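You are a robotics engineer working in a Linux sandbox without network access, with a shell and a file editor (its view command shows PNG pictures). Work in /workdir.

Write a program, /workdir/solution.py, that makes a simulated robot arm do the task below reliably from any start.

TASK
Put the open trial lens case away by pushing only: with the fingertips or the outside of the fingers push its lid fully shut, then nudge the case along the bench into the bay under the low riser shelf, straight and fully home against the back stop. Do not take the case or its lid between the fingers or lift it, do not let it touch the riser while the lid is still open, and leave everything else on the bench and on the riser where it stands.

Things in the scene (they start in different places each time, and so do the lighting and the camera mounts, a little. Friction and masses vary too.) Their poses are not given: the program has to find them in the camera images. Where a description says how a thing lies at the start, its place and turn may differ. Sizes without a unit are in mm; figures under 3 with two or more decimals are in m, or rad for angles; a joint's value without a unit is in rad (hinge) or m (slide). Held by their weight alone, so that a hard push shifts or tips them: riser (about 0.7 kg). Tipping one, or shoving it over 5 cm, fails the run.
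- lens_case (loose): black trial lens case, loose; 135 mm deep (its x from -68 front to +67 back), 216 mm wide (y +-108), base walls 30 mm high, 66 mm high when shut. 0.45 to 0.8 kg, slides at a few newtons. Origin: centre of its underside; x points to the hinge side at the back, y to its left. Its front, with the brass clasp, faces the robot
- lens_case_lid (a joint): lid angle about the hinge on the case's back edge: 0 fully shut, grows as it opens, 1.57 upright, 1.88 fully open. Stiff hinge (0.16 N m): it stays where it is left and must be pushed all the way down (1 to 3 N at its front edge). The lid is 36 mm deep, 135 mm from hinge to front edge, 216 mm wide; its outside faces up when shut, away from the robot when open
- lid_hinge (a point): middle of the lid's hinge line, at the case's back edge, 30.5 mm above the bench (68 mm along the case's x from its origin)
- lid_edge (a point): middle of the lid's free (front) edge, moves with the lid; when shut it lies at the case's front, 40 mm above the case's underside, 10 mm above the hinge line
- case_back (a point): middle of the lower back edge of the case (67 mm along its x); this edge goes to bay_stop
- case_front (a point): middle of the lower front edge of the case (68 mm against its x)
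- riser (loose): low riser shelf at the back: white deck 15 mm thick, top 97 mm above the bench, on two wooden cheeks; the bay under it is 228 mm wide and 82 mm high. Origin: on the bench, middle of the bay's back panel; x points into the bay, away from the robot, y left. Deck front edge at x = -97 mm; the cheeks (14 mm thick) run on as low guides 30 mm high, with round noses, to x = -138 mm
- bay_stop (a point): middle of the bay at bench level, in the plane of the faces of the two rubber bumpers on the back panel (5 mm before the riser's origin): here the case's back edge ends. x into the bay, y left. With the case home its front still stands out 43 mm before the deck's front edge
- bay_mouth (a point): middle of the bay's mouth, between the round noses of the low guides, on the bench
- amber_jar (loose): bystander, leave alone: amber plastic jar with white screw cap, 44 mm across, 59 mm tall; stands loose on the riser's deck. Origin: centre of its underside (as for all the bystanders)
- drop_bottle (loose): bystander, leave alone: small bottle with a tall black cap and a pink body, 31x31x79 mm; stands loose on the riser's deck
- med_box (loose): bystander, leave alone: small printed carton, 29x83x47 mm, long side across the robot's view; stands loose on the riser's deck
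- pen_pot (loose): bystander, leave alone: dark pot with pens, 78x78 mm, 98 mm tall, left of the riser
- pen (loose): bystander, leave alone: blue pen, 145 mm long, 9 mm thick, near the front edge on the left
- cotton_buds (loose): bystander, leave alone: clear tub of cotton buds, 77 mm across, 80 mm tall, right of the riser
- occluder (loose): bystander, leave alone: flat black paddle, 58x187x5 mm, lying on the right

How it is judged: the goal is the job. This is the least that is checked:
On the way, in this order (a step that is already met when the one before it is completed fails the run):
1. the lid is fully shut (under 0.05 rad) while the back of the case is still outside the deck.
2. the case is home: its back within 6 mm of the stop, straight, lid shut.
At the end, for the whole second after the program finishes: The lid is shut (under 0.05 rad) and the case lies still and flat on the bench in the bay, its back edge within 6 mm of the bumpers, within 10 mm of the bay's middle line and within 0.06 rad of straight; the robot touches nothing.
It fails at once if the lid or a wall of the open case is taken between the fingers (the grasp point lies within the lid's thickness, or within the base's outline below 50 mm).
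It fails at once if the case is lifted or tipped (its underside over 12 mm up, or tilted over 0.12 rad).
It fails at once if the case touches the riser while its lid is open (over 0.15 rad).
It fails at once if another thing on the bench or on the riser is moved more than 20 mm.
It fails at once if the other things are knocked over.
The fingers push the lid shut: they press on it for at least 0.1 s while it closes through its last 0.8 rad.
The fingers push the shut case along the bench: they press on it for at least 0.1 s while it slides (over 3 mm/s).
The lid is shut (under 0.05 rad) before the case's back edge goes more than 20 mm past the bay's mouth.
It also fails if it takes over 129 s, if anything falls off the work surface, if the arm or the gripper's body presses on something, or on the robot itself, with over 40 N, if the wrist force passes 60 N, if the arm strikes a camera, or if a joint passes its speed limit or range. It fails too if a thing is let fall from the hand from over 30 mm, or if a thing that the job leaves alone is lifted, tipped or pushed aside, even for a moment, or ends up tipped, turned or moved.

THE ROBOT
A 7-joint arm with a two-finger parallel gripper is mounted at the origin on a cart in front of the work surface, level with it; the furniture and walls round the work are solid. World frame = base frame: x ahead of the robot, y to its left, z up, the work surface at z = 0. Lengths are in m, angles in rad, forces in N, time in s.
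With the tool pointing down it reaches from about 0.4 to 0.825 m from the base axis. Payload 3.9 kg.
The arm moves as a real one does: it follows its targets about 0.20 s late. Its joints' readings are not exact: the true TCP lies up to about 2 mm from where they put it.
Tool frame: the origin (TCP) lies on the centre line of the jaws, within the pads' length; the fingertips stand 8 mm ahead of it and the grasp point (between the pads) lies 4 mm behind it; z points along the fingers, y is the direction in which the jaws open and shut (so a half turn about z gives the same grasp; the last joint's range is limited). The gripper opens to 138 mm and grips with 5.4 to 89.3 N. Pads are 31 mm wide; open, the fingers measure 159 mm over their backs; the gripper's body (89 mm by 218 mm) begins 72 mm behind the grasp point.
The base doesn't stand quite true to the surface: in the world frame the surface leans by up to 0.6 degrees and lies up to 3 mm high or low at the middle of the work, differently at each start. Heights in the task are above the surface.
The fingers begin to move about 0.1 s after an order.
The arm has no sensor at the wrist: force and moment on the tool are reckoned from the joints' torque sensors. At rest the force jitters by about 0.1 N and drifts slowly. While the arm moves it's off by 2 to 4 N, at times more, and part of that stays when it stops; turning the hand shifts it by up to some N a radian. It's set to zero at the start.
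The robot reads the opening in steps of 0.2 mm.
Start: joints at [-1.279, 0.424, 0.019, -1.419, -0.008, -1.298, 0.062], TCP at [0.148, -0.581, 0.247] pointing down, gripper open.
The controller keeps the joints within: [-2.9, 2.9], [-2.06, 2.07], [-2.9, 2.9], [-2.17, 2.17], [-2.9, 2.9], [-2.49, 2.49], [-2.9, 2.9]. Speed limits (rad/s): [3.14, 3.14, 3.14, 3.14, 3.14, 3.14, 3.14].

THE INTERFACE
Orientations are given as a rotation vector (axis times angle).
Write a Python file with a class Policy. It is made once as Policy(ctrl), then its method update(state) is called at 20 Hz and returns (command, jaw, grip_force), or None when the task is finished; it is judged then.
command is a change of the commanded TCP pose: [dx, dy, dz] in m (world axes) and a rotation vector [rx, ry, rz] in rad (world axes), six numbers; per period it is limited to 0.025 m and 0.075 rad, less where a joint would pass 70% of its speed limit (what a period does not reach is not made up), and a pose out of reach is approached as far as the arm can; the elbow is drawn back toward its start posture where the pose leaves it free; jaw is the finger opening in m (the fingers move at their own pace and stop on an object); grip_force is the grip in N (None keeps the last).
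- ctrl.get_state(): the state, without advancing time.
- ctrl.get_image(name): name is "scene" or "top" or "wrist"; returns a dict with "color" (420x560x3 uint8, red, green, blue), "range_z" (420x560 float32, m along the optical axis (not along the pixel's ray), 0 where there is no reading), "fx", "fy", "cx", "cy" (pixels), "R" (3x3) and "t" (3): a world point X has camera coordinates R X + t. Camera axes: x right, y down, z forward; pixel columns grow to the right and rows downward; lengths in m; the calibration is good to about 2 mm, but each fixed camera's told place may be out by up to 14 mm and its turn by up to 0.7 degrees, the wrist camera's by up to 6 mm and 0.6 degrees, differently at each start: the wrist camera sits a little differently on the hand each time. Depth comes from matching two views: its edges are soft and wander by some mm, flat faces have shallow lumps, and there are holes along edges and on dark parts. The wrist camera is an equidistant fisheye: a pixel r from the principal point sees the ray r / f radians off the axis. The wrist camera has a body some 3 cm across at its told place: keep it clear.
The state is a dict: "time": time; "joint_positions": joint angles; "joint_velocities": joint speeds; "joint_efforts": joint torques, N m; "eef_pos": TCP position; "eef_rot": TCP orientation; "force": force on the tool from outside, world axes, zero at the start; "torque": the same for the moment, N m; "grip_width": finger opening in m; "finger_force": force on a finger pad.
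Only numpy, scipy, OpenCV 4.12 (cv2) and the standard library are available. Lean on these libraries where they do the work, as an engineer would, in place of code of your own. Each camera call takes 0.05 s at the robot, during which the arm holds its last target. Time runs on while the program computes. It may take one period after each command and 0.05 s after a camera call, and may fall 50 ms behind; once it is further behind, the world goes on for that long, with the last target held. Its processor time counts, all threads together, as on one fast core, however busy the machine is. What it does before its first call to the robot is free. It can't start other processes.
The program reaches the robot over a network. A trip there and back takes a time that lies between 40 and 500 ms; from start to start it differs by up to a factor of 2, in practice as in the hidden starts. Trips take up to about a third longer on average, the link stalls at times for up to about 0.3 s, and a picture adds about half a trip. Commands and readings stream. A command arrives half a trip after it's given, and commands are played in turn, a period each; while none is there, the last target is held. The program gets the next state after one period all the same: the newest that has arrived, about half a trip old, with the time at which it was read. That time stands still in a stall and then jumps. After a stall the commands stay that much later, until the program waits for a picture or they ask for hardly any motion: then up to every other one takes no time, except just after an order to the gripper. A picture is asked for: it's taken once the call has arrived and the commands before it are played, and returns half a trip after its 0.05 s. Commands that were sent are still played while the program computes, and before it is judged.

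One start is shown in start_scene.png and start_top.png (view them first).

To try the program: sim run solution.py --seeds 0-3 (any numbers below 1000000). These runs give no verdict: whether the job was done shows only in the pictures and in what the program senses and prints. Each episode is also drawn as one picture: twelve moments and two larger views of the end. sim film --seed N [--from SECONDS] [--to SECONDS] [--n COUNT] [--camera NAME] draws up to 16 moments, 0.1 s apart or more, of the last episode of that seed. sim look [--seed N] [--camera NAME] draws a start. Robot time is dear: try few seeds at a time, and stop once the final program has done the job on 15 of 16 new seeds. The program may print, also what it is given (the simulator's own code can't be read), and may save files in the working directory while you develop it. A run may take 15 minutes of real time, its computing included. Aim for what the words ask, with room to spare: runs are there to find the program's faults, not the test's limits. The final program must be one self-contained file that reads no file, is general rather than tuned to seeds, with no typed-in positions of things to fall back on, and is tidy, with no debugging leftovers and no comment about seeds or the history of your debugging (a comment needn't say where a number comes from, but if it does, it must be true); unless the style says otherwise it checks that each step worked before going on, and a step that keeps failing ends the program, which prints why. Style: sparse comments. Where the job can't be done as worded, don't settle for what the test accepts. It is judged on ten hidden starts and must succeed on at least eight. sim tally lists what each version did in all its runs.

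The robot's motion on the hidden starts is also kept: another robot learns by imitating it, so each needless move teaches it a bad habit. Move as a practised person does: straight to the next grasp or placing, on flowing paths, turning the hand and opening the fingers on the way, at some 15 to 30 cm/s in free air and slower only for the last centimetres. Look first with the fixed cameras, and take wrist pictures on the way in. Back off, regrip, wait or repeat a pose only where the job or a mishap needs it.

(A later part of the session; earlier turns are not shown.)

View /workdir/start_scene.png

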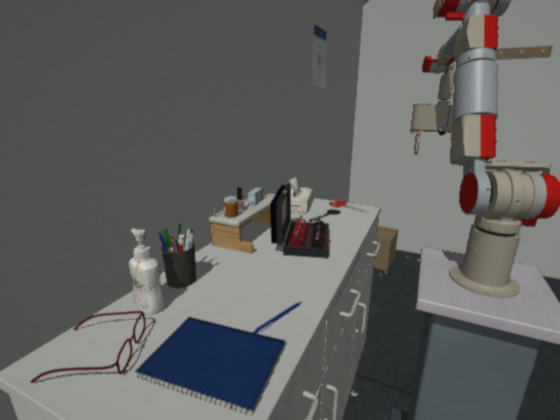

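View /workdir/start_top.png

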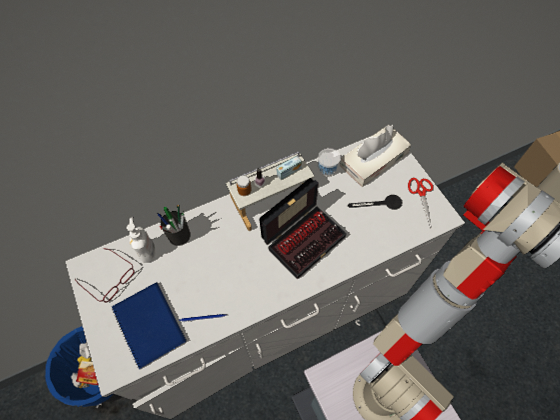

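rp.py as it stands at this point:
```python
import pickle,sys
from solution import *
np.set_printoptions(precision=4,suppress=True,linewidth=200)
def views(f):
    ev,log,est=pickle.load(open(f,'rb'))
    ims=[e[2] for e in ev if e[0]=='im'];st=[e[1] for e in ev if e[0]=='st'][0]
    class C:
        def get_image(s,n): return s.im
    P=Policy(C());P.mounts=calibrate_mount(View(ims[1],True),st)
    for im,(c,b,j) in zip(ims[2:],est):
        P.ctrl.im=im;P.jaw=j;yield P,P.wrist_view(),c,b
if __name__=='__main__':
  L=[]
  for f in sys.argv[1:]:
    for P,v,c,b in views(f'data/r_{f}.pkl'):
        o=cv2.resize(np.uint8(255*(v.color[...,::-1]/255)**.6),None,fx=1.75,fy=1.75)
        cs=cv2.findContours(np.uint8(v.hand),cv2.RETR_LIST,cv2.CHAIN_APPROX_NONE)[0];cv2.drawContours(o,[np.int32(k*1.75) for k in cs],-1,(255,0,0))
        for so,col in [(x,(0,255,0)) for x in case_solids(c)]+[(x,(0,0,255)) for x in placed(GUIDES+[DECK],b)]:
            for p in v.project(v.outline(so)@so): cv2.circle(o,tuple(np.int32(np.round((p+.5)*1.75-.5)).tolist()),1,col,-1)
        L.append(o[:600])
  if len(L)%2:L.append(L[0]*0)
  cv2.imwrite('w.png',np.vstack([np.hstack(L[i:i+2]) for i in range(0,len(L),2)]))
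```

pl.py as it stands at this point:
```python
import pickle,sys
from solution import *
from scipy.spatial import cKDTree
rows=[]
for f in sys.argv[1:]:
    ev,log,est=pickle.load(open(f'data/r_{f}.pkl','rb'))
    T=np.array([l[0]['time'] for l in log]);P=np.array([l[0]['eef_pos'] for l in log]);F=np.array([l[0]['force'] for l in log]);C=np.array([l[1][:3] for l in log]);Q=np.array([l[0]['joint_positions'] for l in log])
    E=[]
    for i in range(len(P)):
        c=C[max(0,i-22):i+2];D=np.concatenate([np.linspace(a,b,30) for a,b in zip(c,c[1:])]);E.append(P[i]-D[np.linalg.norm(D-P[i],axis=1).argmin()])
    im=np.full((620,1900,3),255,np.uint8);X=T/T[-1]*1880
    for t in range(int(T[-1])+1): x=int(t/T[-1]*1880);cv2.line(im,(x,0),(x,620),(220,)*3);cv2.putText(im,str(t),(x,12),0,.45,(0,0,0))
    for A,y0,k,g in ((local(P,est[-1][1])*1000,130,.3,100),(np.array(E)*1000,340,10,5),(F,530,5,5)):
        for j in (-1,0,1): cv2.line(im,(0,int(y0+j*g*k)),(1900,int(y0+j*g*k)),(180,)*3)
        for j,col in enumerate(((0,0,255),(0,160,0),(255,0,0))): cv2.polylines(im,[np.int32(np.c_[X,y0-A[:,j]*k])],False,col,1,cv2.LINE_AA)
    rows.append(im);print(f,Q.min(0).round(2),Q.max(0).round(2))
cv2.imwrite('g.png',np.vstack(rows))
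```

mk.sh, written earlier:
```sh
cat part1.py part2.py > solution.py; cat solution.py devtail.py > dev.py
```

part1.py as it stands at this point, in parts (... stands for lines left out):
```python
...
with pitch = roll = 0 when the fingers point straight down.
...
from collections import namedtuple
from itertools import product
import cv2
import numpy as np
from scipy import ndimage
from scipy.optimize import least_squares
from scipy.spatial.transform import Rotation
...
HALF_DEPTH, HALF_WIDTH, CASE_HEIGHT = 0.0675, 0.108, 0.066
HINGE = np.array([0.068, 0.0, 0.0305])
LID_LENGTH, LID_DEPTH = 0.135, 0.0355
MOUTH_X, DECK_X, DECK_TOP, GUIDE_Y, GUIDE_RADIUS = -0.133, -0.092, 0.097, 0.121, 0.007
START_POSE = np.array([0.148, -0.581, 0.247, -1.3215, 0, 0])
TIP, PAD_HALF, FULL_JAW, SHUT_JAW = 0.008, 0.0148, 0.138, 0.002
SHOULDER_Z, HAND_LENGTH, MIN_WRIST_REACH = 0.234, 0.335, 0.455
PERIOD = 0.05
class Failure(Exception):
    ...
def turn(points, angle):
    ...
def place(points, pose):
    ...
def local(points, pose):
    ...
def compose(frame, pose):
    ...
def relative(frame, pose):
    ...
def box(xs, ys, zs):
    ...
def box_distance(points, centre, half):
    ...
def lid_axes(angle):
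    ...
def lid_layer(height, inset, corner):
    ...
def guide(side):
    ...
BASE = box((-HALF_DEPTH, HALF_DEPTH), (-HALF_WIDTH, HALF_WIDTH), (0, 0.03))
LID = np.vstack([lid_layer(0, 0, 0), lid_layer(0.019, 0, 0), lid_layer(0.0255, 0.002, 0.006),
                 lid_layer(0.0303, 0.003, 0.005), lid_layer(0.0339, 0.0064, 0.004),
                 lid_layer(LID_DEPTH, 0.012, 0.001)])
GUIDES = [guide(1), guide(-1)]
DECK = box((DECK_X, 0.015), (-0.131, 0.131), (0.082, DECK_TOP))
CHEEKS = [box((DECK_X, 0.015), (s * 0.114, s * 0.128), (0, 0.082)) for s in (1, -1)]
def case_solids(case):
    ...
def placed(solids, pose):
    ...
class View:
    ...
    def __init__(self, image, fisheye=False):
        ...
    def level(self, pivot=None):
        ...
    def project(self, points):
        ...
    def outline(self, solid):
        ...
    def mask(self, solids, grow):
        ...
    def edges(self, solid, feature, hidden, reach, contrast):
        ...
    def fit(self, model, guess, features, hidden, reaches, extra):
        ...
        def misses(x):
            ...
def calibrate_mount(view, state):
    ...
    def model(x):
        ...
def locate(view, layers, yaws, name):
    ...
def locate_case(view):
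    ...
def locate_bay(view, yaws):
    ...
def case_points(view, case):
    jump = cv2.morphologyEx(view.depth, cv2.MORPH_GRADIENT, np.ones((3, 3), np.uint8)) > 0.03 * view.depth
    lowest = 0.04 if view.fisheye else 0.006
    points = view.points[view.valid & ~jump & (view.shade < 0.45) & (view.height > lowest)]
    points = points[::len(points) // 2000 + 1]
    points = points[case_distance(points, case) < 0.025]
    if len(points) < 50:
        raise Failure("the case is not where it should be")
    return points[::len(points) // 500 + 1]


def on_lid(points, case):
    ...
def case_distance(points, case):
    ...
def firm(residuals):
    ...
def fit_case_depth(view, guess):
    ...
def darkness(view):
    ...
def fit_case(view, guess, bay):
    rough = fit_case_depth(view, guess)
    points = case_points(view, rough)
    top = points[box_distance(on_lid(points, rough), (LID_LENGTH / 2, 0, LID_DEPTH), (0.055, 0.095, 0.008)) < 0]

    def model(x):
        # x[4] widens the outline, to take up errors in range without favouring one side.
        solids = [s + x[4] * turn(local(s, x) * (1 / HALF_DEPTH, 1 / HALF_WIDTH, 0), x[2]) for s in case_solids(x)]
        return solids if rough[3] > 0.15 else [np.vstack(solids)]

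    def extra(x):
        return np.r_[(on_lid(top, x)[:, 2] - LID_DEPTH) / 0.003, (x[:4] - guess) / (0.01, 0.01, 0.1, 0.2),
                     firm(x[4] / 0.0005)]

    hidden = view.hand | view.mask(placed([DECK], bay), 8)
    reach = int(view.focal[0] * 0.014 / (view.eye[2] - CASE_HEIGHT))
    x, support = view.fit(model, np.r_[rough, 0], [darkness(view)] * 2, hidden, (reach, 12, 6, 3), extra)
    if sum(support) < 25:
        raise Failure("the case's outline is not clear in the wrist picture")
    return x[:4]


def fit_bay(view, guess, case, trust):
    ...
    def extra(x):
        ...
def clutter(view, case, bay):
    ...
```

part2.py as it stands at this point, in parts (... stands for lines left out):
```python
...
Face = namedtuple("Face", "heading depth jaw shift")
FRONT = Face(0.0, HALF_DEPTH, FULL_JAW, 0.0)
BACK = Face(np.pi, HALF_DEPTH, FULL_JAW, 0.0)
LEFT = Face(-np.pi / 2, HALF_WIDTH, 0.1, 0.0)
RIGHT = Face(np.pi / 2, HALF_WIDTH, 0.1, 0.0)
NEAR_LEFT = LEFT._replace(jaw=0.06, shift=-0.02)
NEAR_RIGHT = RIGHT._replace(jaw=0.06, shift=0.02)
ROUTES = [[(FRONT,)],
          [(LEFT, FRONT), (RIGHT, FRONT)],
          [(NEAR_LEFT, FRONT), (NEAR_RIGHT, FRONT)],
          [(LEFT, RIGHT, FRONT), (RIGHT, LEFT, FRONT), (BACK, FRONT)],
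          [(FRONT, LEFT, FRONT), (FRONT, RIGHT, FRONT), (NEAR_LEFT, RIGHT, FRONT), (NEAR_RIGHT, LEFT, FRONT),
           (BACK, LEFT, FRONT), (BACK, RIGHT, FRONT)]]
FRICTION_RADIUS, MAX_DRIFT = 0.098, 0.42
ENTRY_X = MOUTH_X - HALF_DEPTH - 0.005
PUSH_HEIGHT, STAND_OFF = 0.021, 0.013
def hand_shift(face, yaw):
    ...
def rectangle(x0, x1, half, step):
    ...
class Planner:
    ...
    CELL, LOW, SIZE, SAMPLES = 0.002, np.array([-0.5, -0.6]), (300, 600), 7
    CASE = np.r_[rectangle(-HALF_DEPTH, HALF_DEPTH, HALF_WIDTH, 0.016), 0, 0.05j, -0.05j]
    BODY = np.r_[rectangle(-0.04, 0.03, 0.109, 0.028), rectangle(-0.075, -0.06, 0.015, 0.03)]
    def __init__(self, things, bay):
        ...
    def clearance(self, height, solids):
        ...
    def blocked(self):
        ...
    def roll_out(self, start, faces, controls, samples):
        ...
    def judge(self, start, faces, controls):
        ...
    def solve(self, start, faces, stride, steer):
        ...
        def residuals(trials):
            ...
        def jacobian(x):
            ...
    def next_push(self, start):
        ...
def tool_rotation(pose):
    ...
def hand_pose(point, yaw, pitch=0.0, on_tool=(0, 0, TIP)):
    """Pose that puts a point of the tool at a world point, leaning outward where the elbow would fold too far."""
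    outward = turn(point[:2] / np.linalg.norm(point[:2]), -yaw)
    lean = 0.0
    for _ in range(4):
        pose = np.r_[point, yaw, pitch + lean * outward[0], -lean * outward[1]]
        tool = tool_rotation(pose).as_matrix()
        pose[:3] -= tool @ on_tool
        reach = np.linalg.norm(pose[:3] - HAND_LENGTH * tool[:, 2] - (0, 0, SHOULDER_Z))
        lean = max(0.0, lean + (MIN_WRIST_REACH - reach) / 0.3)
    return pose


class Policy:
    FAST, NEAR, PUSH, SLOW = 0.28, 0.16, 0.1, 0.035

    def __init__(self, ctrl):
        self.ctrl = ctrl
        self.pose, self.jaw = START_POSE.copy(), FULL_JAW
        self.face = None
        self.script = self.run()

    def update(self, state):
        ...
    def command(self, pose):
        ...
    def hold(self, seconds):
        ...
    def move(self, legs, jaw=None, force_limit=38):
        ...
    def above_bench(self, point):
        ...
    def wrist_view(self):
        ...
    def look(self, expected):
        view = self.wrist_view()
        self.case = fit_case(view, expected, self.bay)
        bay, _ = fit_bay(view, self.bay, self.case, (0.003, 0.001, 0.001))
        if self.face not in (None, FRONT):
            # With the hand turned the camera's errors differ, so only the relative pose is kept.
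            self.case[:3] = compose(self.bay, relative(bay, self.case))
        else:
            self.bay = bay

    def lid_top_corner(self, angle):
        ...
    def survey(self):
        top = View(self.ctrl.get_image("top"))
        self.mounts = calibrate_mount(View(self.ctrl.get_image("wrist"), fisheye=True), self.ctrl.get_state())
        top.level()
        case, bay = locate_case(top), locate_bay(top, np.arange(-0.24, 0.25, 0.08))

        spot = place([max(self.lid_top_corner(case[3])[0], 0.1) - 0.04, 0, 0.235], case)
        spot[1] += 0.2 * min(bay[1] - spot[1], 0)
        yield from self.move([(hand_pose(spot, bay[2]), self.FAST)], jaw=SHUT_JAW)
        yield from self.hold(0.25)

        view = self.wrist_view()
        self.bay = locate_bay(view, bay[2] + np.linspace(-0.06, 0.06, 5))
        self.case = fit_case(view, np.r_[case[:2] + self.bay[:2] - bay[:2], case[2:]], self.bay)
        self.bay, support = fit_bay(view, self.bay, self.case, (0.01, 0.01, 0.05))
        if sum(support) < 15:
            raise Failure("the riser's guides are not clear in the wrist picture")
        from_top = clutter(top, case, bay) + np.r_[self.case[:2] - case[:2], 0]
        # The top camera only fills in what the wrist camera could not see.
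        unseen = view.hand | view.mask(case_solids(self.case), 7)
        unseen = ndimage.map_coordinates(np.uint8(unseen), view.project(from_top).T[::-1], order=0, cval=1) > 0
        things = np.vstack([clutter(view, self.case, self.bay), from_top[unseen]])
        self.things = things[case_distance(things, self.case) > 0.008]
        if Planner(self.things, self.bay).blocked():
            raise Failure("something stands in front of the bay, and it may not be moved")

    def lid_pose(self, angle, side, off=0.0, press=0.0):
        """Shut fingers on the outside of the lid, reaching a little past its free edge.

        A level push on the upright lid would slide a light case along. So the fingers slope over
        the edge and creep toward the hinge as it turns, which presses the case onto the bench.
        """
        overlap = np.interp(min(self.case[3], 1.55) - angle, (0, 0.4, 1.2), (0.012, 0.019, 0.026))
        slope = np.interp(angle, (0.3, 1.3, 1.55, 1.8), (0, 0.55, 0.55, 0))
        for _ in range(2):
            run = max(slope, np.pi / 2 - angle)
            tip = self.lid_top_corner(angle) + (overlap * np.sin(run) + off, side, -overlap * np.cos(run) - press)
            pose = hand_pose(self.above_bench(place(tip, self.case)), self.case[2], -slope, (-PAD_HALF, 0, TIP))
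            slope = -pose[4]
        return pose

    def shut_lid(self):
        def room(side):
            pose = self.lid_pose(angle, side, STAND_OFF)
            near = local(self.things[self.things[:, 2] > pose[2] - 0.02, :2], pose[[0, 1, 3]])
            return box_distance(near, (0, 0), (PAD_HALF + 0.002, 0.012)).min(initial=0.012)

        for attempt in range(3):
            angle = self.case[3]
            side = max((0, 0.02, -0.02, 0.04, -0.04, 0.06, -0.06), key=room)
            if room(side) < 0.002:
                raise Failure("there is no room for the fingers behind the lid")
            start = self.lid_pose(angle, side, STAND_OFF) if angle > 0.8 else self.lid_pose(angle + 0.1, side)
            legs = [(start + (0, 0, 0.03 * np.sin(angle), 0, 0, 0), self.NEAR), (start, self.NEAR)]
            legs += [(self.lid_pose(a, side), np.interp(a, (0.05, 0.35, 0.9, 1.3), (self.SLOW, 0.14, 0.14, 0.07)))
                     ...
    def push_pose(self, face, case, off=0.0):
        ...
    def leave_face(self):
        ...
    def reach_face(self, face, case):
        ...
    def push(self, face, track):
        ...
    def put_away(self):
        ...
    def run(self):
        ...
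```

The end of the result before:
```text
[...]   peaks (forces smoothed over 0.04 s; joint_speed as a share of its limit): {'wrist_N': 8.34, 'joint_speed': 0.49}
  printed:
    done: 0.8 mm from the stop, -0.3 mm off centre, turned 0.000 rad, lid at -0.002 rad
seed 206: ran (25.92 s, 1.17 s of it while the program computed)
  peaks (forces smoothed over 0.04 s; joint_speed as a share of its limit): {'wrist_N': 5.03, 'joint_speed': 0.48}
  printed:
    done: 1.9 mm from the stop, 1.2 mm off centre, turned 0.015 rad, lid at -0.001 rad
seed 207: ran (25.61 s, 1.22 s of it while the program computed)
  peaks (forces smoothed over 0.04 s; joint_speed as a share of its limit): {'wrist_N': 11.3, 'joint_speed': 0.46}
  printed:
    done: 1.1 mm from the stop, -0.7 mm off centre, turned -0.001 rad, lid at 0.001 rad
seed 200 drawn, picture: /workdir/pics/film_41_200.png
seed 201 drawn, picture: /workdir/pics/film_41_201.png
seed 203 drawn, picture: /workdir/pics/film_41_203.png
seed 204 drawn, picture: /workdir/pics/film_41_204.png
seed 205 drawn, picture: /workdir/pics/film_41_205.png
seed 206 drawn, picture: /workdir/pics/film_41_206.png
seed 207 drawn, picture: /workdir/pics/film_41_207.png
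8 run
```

```bash
cd /workdir; sim run dev.py --seeds 202,204 | tee o.txt; cat > t8.py <<'E'
from rp import *
a,b=sys.argv[1:]
ev,log,est=pickle.load(open(f'data/r_{a}.pkl','rb'));v=View(ev[0][2]);v.level()
def row(v): return np.hstack([np.uint8(v.color[...,::-1]),cv2.applyColorMap(np.uint8(np.clip(v.shade,0,1)*255),cv2.COLORMAP_TURBO),cv2.applyColorMap(np.uint8(np.clip(v.height/.18+.1,0,1)*255),cv2.COLORMAP_TURBO)*v.valid[...,None]])
L=[row(v)];P,m=v.points,v.valid&(v.height>.006)&(v.height<.06)&(v.shade<.3)&(abs(v.points[...,1]-.1)<.25);print(m.sum(),np.percentile(v.warmth[m],[10,50,90]))
for P,v,c,bb in views(f'data/r_{b}.pkl'): pass
L.append(row(v))
ev,log,est=pickle.load(open(f'data/r_{b}.pkl','rb'));P.ctrl.im=ev[-1][2];P.jaw=log[-1][0]['grip_width'];L.append(row(P.wrist_view()))
cv2.imwrite('w.png',np.vstack(L))
E
python3 t8.py $(grep -o 'r_[0-9]\+' o.txt | cut -c3-)
```

View /workdir/w.png

```text
seed 202: ran (2.95 s, 0.46 s of it while the program computed)
  peaks (forces smoothed over 0.04 s; joint_speed as a share of its limit): {'wrist_N': 2.78, 'joint_speed': 0.02}
  printed:
    stopped: the case is not where it should be
    data/r_31444.pkl
seed 204: stopped at 17.45 s: the force at the wrist passed 60 N (17.45 s, 1.48 s of it while the program computed)
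  peaks (forces smoothed over 0.04 s; joint_speed as a share of its limit): {'wrist_N': 64.9, 'joint_speed': 0.49}
  printed:
    survey 4.7 rel [-0.2466 -0.0753 -0.1459] lid 1.595 bay [ 0.7406  0.0177 -0.0436] z 0.0004 trk [-0.9 -1.1  0. ] 
    look 9.8 rel [-0.253  -0.0764 -0.1508] lid 0.002 bay [ 0.7384  0.0167 -0.0443] z 0.0002 trk [ 0.4 -0.4 -2.2] 
      plan ['R', 'F'] -> [-0.2422 -0.     -0.    ]
    look 14.4 rel [-0.2725 -0.0005 -0.0319] lid 0.008 bay [ 0.7384  0.0167 -0.0443] z -0.0004 trk [ 0.4 -0.4 -0.5] [-0.014  -0.0346]
seed 204 drawn, picture: /workdir/pics/film_43_204.png
2 run
Traceback (most recent call last):
  File "/workdir/t8.py", line 2, in <module>
    a,b=sys.argv[1:]
    ^^^
ValueError: not enough values to unpack (expected 2, got 1)
```

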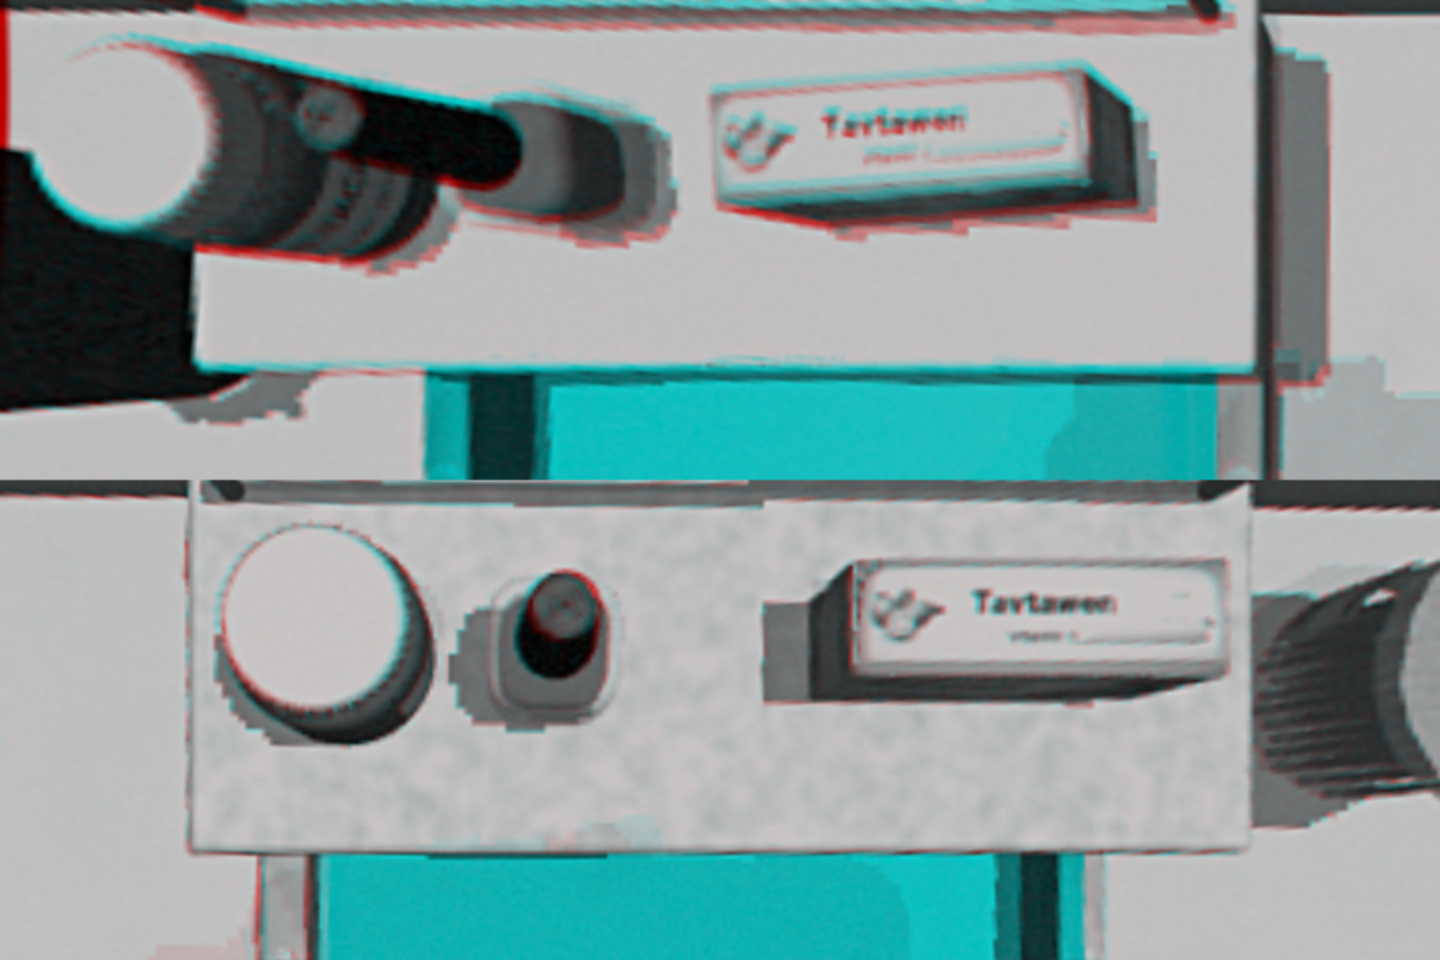

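```bash
cd /workdir; cat dev.py > exp.py; cat >> exp.py <<'E'
_Q=Policy
class Policy(_Q):
    def push(s,*a):
        yield from super().push(*a); raise Failure('test end')
E
sim run exp.py --seeds 204 | tee o.txt; python3 t8.py 31444 $(grep -o 'r_[0-9]\+' o.txt | cut -c3-)
```

View /workdir/w.png

View /workdir/pics/film_43_204.png

```text
seed 204: ran (15.01 s, 0.97 s of it while the program computed)
  peaks (forces smoothed over 0.04 s; joint_speed as a share of its limit): {'wrist_N': 47.89, 'joint_speed': 0.45}
  printed:
    survey 4.2 rel [-0.2466 -0.0754 -0.1452] lid 1.595 bay [ 0.7405  0.0176 -0.0442] z 0.0004 trk [-1.  -1.6 -0. ] 
    look 9.6 rel [-0.3415 -0.0632 -0.1336] lid 0.493 bay [ 0.7384  0.0165 -0.0447] z 0.0002 trk [ 0.6  0.5 -2.5] 
    stopped: the hand met something hard
    data/r_12282.pkl
seed 204 drawn, picture: /workdir/pics/film_44_204.png
1 run
2973 [-0.0081  0.1303  0.3601]
```

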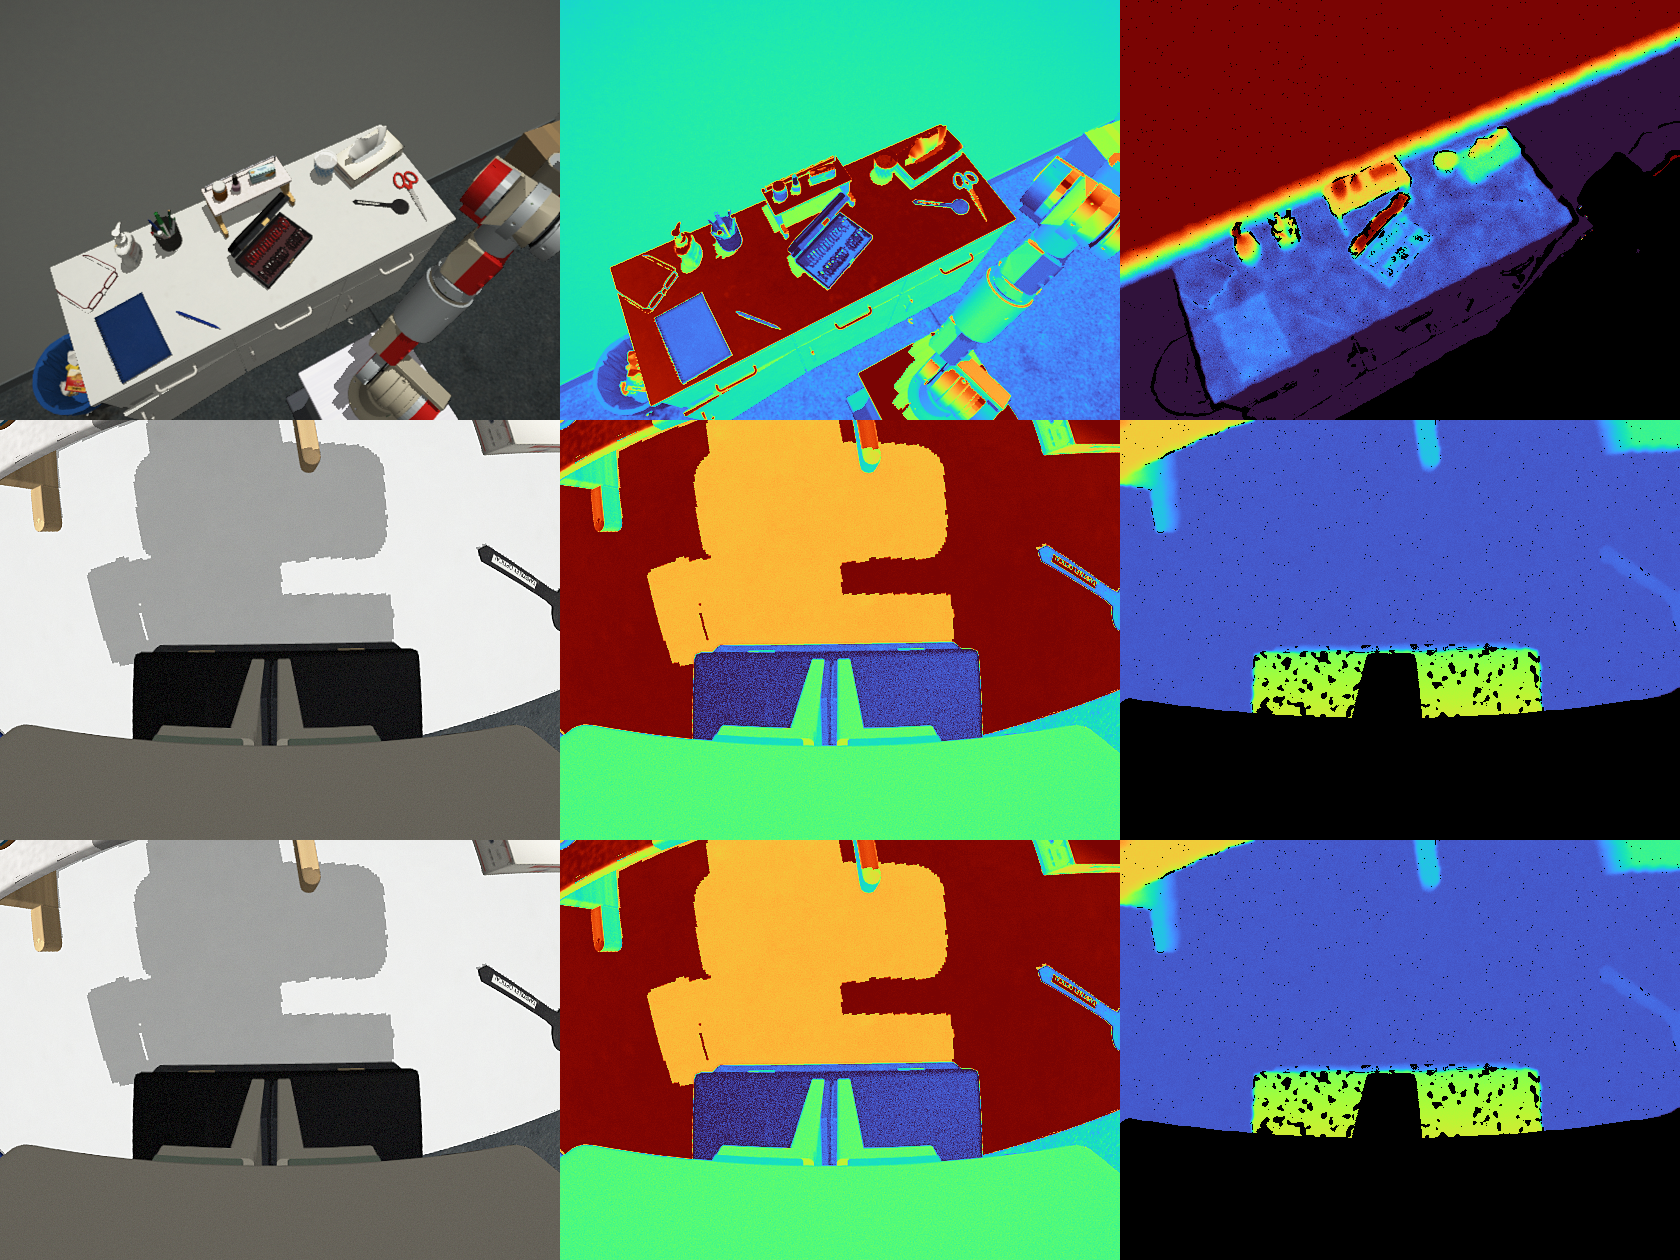

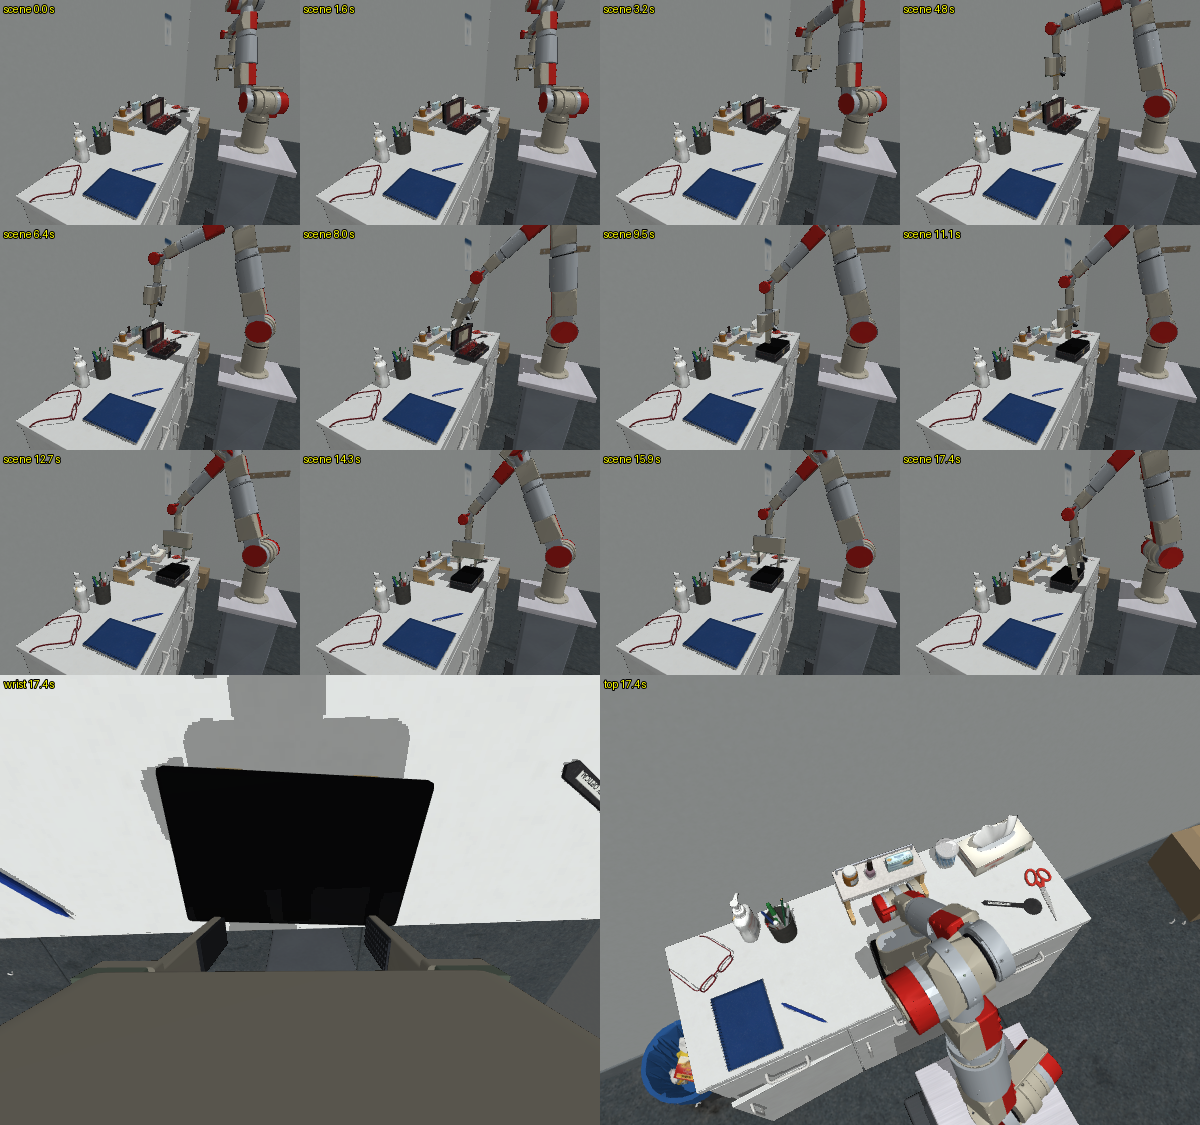

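```bash
cd /workdir; python3 - <<'E'
def rep(s,a,b):
    assert a in s,a
    return s.replace(a,b)
s=open('part1.py').read()
s=rep(s,"""    points = points[::len(points) // 2000 + 1]
""","""    points = points[np.linalg.norm(points - (*case[:2], 0.06), axis=1) < 0.2]
    points = points[::len(points) // 3000 + 1]
""")
s=rep(s,"""    if sum(support) < 25:
        raise Failure("the case's outline is not clear in the wrist picture")
    return x[:4]
""","""    covered = cv2.erode(np.uint8(view.mask(model(x), 1) & ~hidden), np.ones((7, 7), np.uint8)) > 0
    if sum(support) < 25 or np.sum(view.bench & covered) >= 0.02 * covered.sum():
        raise Failure("the case's outline is not clear in the wrist picture")
    return x[:4]


def track_case(view, expected, bay):
    \"\"\"Fit the case near where it is expected, allowing for it having slid back or forth.\"\"\"
    for slide in (0, -0.02, 0.02, -0.04, -0.06, -0.08, -0.1):
        try:
            return fit_case(view, np.r_[place([slide, 0], expected), expected[2:]], bay)
        except Failure as failure:
            reason = failure
    raise reason
""")
open('part1.py','w').write(s)
s=open('part2.py').read()
s=s.replace("= fit_case(view","= track_case(view")
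s=rep(s,"""            slope = -pose[4]
""","""            slope = -pose[4]
        pose[2] += 2 * PAD_HALF * max(0.0, np.sin(-slope - angle))
""")
s=rep(s,"""            legs = [(start + (0, 0, 0.03 * np.sin(angle), 0, 0, 0), self.NEAR), (start, self.NEAR)]
""","""            over = start + (0, 0, 0.03 * np.sin(angle), 0, 0, 0)
            legs = [(np.r_[self.pose[:2], over[2], self.pose[3:]], self.NEAR)] if self.pose[2] < over[2] else []
            legs += [(over, self.NEAR), (start, self.NEAR)]
            if angle > 0.8:
                legs.append((self.lid_pose(angle, side, 0.003), 0.07))
""")
s=rep(s,"np.interp(a, (0.05, 0.35, 0.9, 1.3), (self.SLOW, 0.14, 0.14, 0.07))","np.interp(a, *self.LID_SPEED)")
s=rep(s,"""0.1, 0.035
""","""0.1, 0.035
    LID_SPEED = (0.05, 0.35, 0.9, 1.25, 1.45), (0.035, 0.14, 0.14, 0.07, 0.025)
""")
s=rep(s,"""self.LID_SPEED))
                     for a in np.linspace(angle, 0.03, 20)]""","""self.LID_SPEED)) for a in np.linspace(angle, 0.03, 26)]""")
open('part2.py','w').write(s)
E
sh mk.sh; cat > t9.py <<'E'
from rp import *
import glob
for f in sorted(glob.glob('data/r_*.pkl')):
    ev,log,est=pickle.load(open(f,'rb'));v=View(ev[0][2]);v.level();c=locate_case(v);b=locate_bay(v,np.arange(-.24,.25,.08));o=[]
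    if est:
        for P,w,cc,bb in views(f):
            x=track_case(w,cc,bb);cov=cv2.erode(np.uint8(w.mask(case_solids(x),1)&~(w.hand|w.mask(placed([DECK],bb),8))),np.ones((7,7),np.uint8))>0;o.append((round(float(w.bench[cov].mean()),3),len(case_points(w,x))))
    print(f,len(case_points(v,c)),(np.r_[relative(b,c)-relative(est[0][1],est[0][0]),c[3]-est[0][0][3]] if est else c).round(3),o)
E
python3 t9.py
cat dev.py > exp.py; cat >> exp.py <<'E'
_Q=Policy
class Policy(_Q):
    def put_away(s): yield from ()
E
sed 's/(0.3, 1.3, 1.55, 1.8), (0, 0.55, 0.55, 0)/(0.3, 1.3, 1.55, 1.8), (0, 0.15, 0.15, 0)/; s/min(self.case\[3\], 1.55)/min(self.case[3], 1.42)/' exp.py > exp2.py; sim run exp.py --seeds 204; cp data/r_12282.pkl data/r_A.pkl;  sim run exp2.py --seeds 204; python3 pl.py A 12282
```

View /workdir/g.png

```text
data/r_02429.pkl 471 [ 0.006  0.01  -0.071  0.049] [(0.0, 456), (0.0, 464), (0.0, 465), (0.0, 445)]
data/r_03435.pkl 469 [ 0.007 -0.005 -0.003 -0.007] [(0.0, 465), (0.0, 488), (0.0, 484), (0.0, 432), (0.0, 356)]
data/r_12282.pkl 446 [ 0.015 -0.009  0.031  0.006] [(0.001, 419), (0.004, 467)]
data/r_14195.pkl 471 [ 0.011 -0.003  0.007  0.004] [(0.0, 448), (0.0, 475), (0.0, 490), (0.0, 406)]
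data/r_15326.pkl 429 [0.006 0.001 0.006 0.012] [(0.0, 453), (0.0, 490)]
data/r_19941.pkl 497 [ 0.008 -0.003  0.014 -0.008] [(0.0, 437), (0.0, 426), (0.0, 490), (0.0, 471)]
data/r_22199.pkl 436 [ 0.007 -0.005  0.058  0.034] [(0.0, 465), (0.0, 470), (0.0, 481), (0.0, 490), (0.0, 449), (0.0, 414)]
data/r_24305.pkl 497 [ 0.01  -0.005  0.035 -0.083] [(0.0, 491), (0.0, 461), (0.0, 487), (0.0, 425)]
data/r_31444.pkl 493 [0.513 0.046 0.415 1.331] []
data/r_38431.pkl 415 [ 0.008 -0.008  0.009  0.016] [(0.001, 494), (0.0, 474), (0.0, 486), (0.0, 453)]
data/r_44454.pkl 493 [ 0.002  0.004 -0.043 -0.037] [(0.0, 439), (0.0, 487), (0.0, 500), (0.0, 449)]
data/r_48227.pkl 394 [ 0.007 -0.002 -0.029  0.094] [(0.0, 460), (0.0, 495)]
data/r_49290.pkl 456 [ 0.009  0.011 -0.049  0.035] [(0.0, 422), (0.0, 475), (0.0, 487), (0.0, 433), (0.0, 394)]
data/r_52540.pkl 446 [ 0.005 -0.008  0.028  0.05 ] [(0.0, 419), (0.0, 485), (0.0, 469), (0.0, 403), (0.0, 415), (0.0, 436), (0.0, 500)]
data/r_61403.pkl 495 [ 0.004 -0.002  0.006  0.049] [(0.0, 462), (0.0, 488), (0.0, 468), (0.0, 419), (0.0, 350)]
data/r_64442.pkl 441 [ 0.006 -0.001  0.017  0.034] [(0.0, 490), (0.0, 473), (0.0, 481), (0.0, 463)]
data/r_65290.pkl 463 [ 0.011  0.005 -0.043  0.017] [(0.0, 429), (0.0, 484), (0.0, 487), (0.0, 439), (0.0, 442), (0.0, 429)]
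data/r_66600.pkl 459 [0.535 0.283 0.031 1.587] []
data/r_69208.pkl 472 [0.008 0.001 0.021 0.016] [(0.0, 483), (0.0, 449), (0.0, 489), (0.0, 451)]
data/r_74118.pkl 487 [ 0.01   0.    -0.015 -0.001] [(0.0, 425), (0.0, 480)]
data/r_96623.pkl 379 [-0.002  0.002 -0.019  0.098] [(0.0, 438), (0.0, 467), (0.0, 494), (0.0, 473), (0.0, 435), (0.0, 465)]
data/r_97248.pkl 480 [ 0.    -0.006  0.023  0.076] [(0.0, 483), (0.0, 482), (0.0, 483), (0.0, 489), (0.0, 478), (0.0, 479), (0.0, 479), (0.0, 470)]
seed 204: stopped at 9.47 s: the arm or the gripper's body pressed on something with over 40 N (gripper body/arm wrist3 on lens_case_lid_c1) (9.47 s, 0.68 s of it while the program computed)
  peaks (forces smoothed over 0.04 s; joint_speed as a share of its limit): {'wrist_N': 39.31, 'joint_speed': 0.45}
  printed:
    survey 4.2 rel [-0.2467 -0.0754 -0.1452] lid 1.595 bay [ 0.7405  0.0176 -0.0444] z 0.0004 trk [-1.  -1.8 -0. ] 
seed 204 drawn, picture: /workdir/pics/film_45_204.png
1 run
seed 204: stopped at 9.15 s: the arm or the gripper's body pressed on something with over 40 N (gripper body/arm wrist3 on lens_case_lid_c1) (9.15 s, 0.42 s of it while the program computed)
  peaks (forces smoothed over 0.04 s; joint_speed as a share of its limit): {'wrist_N': 39.63, 'joint_speed': 0.15}
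  printed:
    survey 4.2 rel [-0.2467 -0.0754 -0.1452] lid 1.595 bay [ 0.7405  0.0176 -0.0444] z 0.0004 trk [-1.  -1.8 -0. ] 
seed 204 drawn, picture: /workdir/pics/film_46_204.png
1 run
A [-1.28  0.17 -0.07 -2.1  -0.27 -1.3   0.04] [ 0.07  0.42  0.35 -1.43  0.06 -0.31  0.42]
12282 [-1.28  0.17 -0.07 -2.1  -0.27 -1.3   0.04] [ 0.07  0.42  0.35 -1.43  0.06 -0.31  0.42]
```

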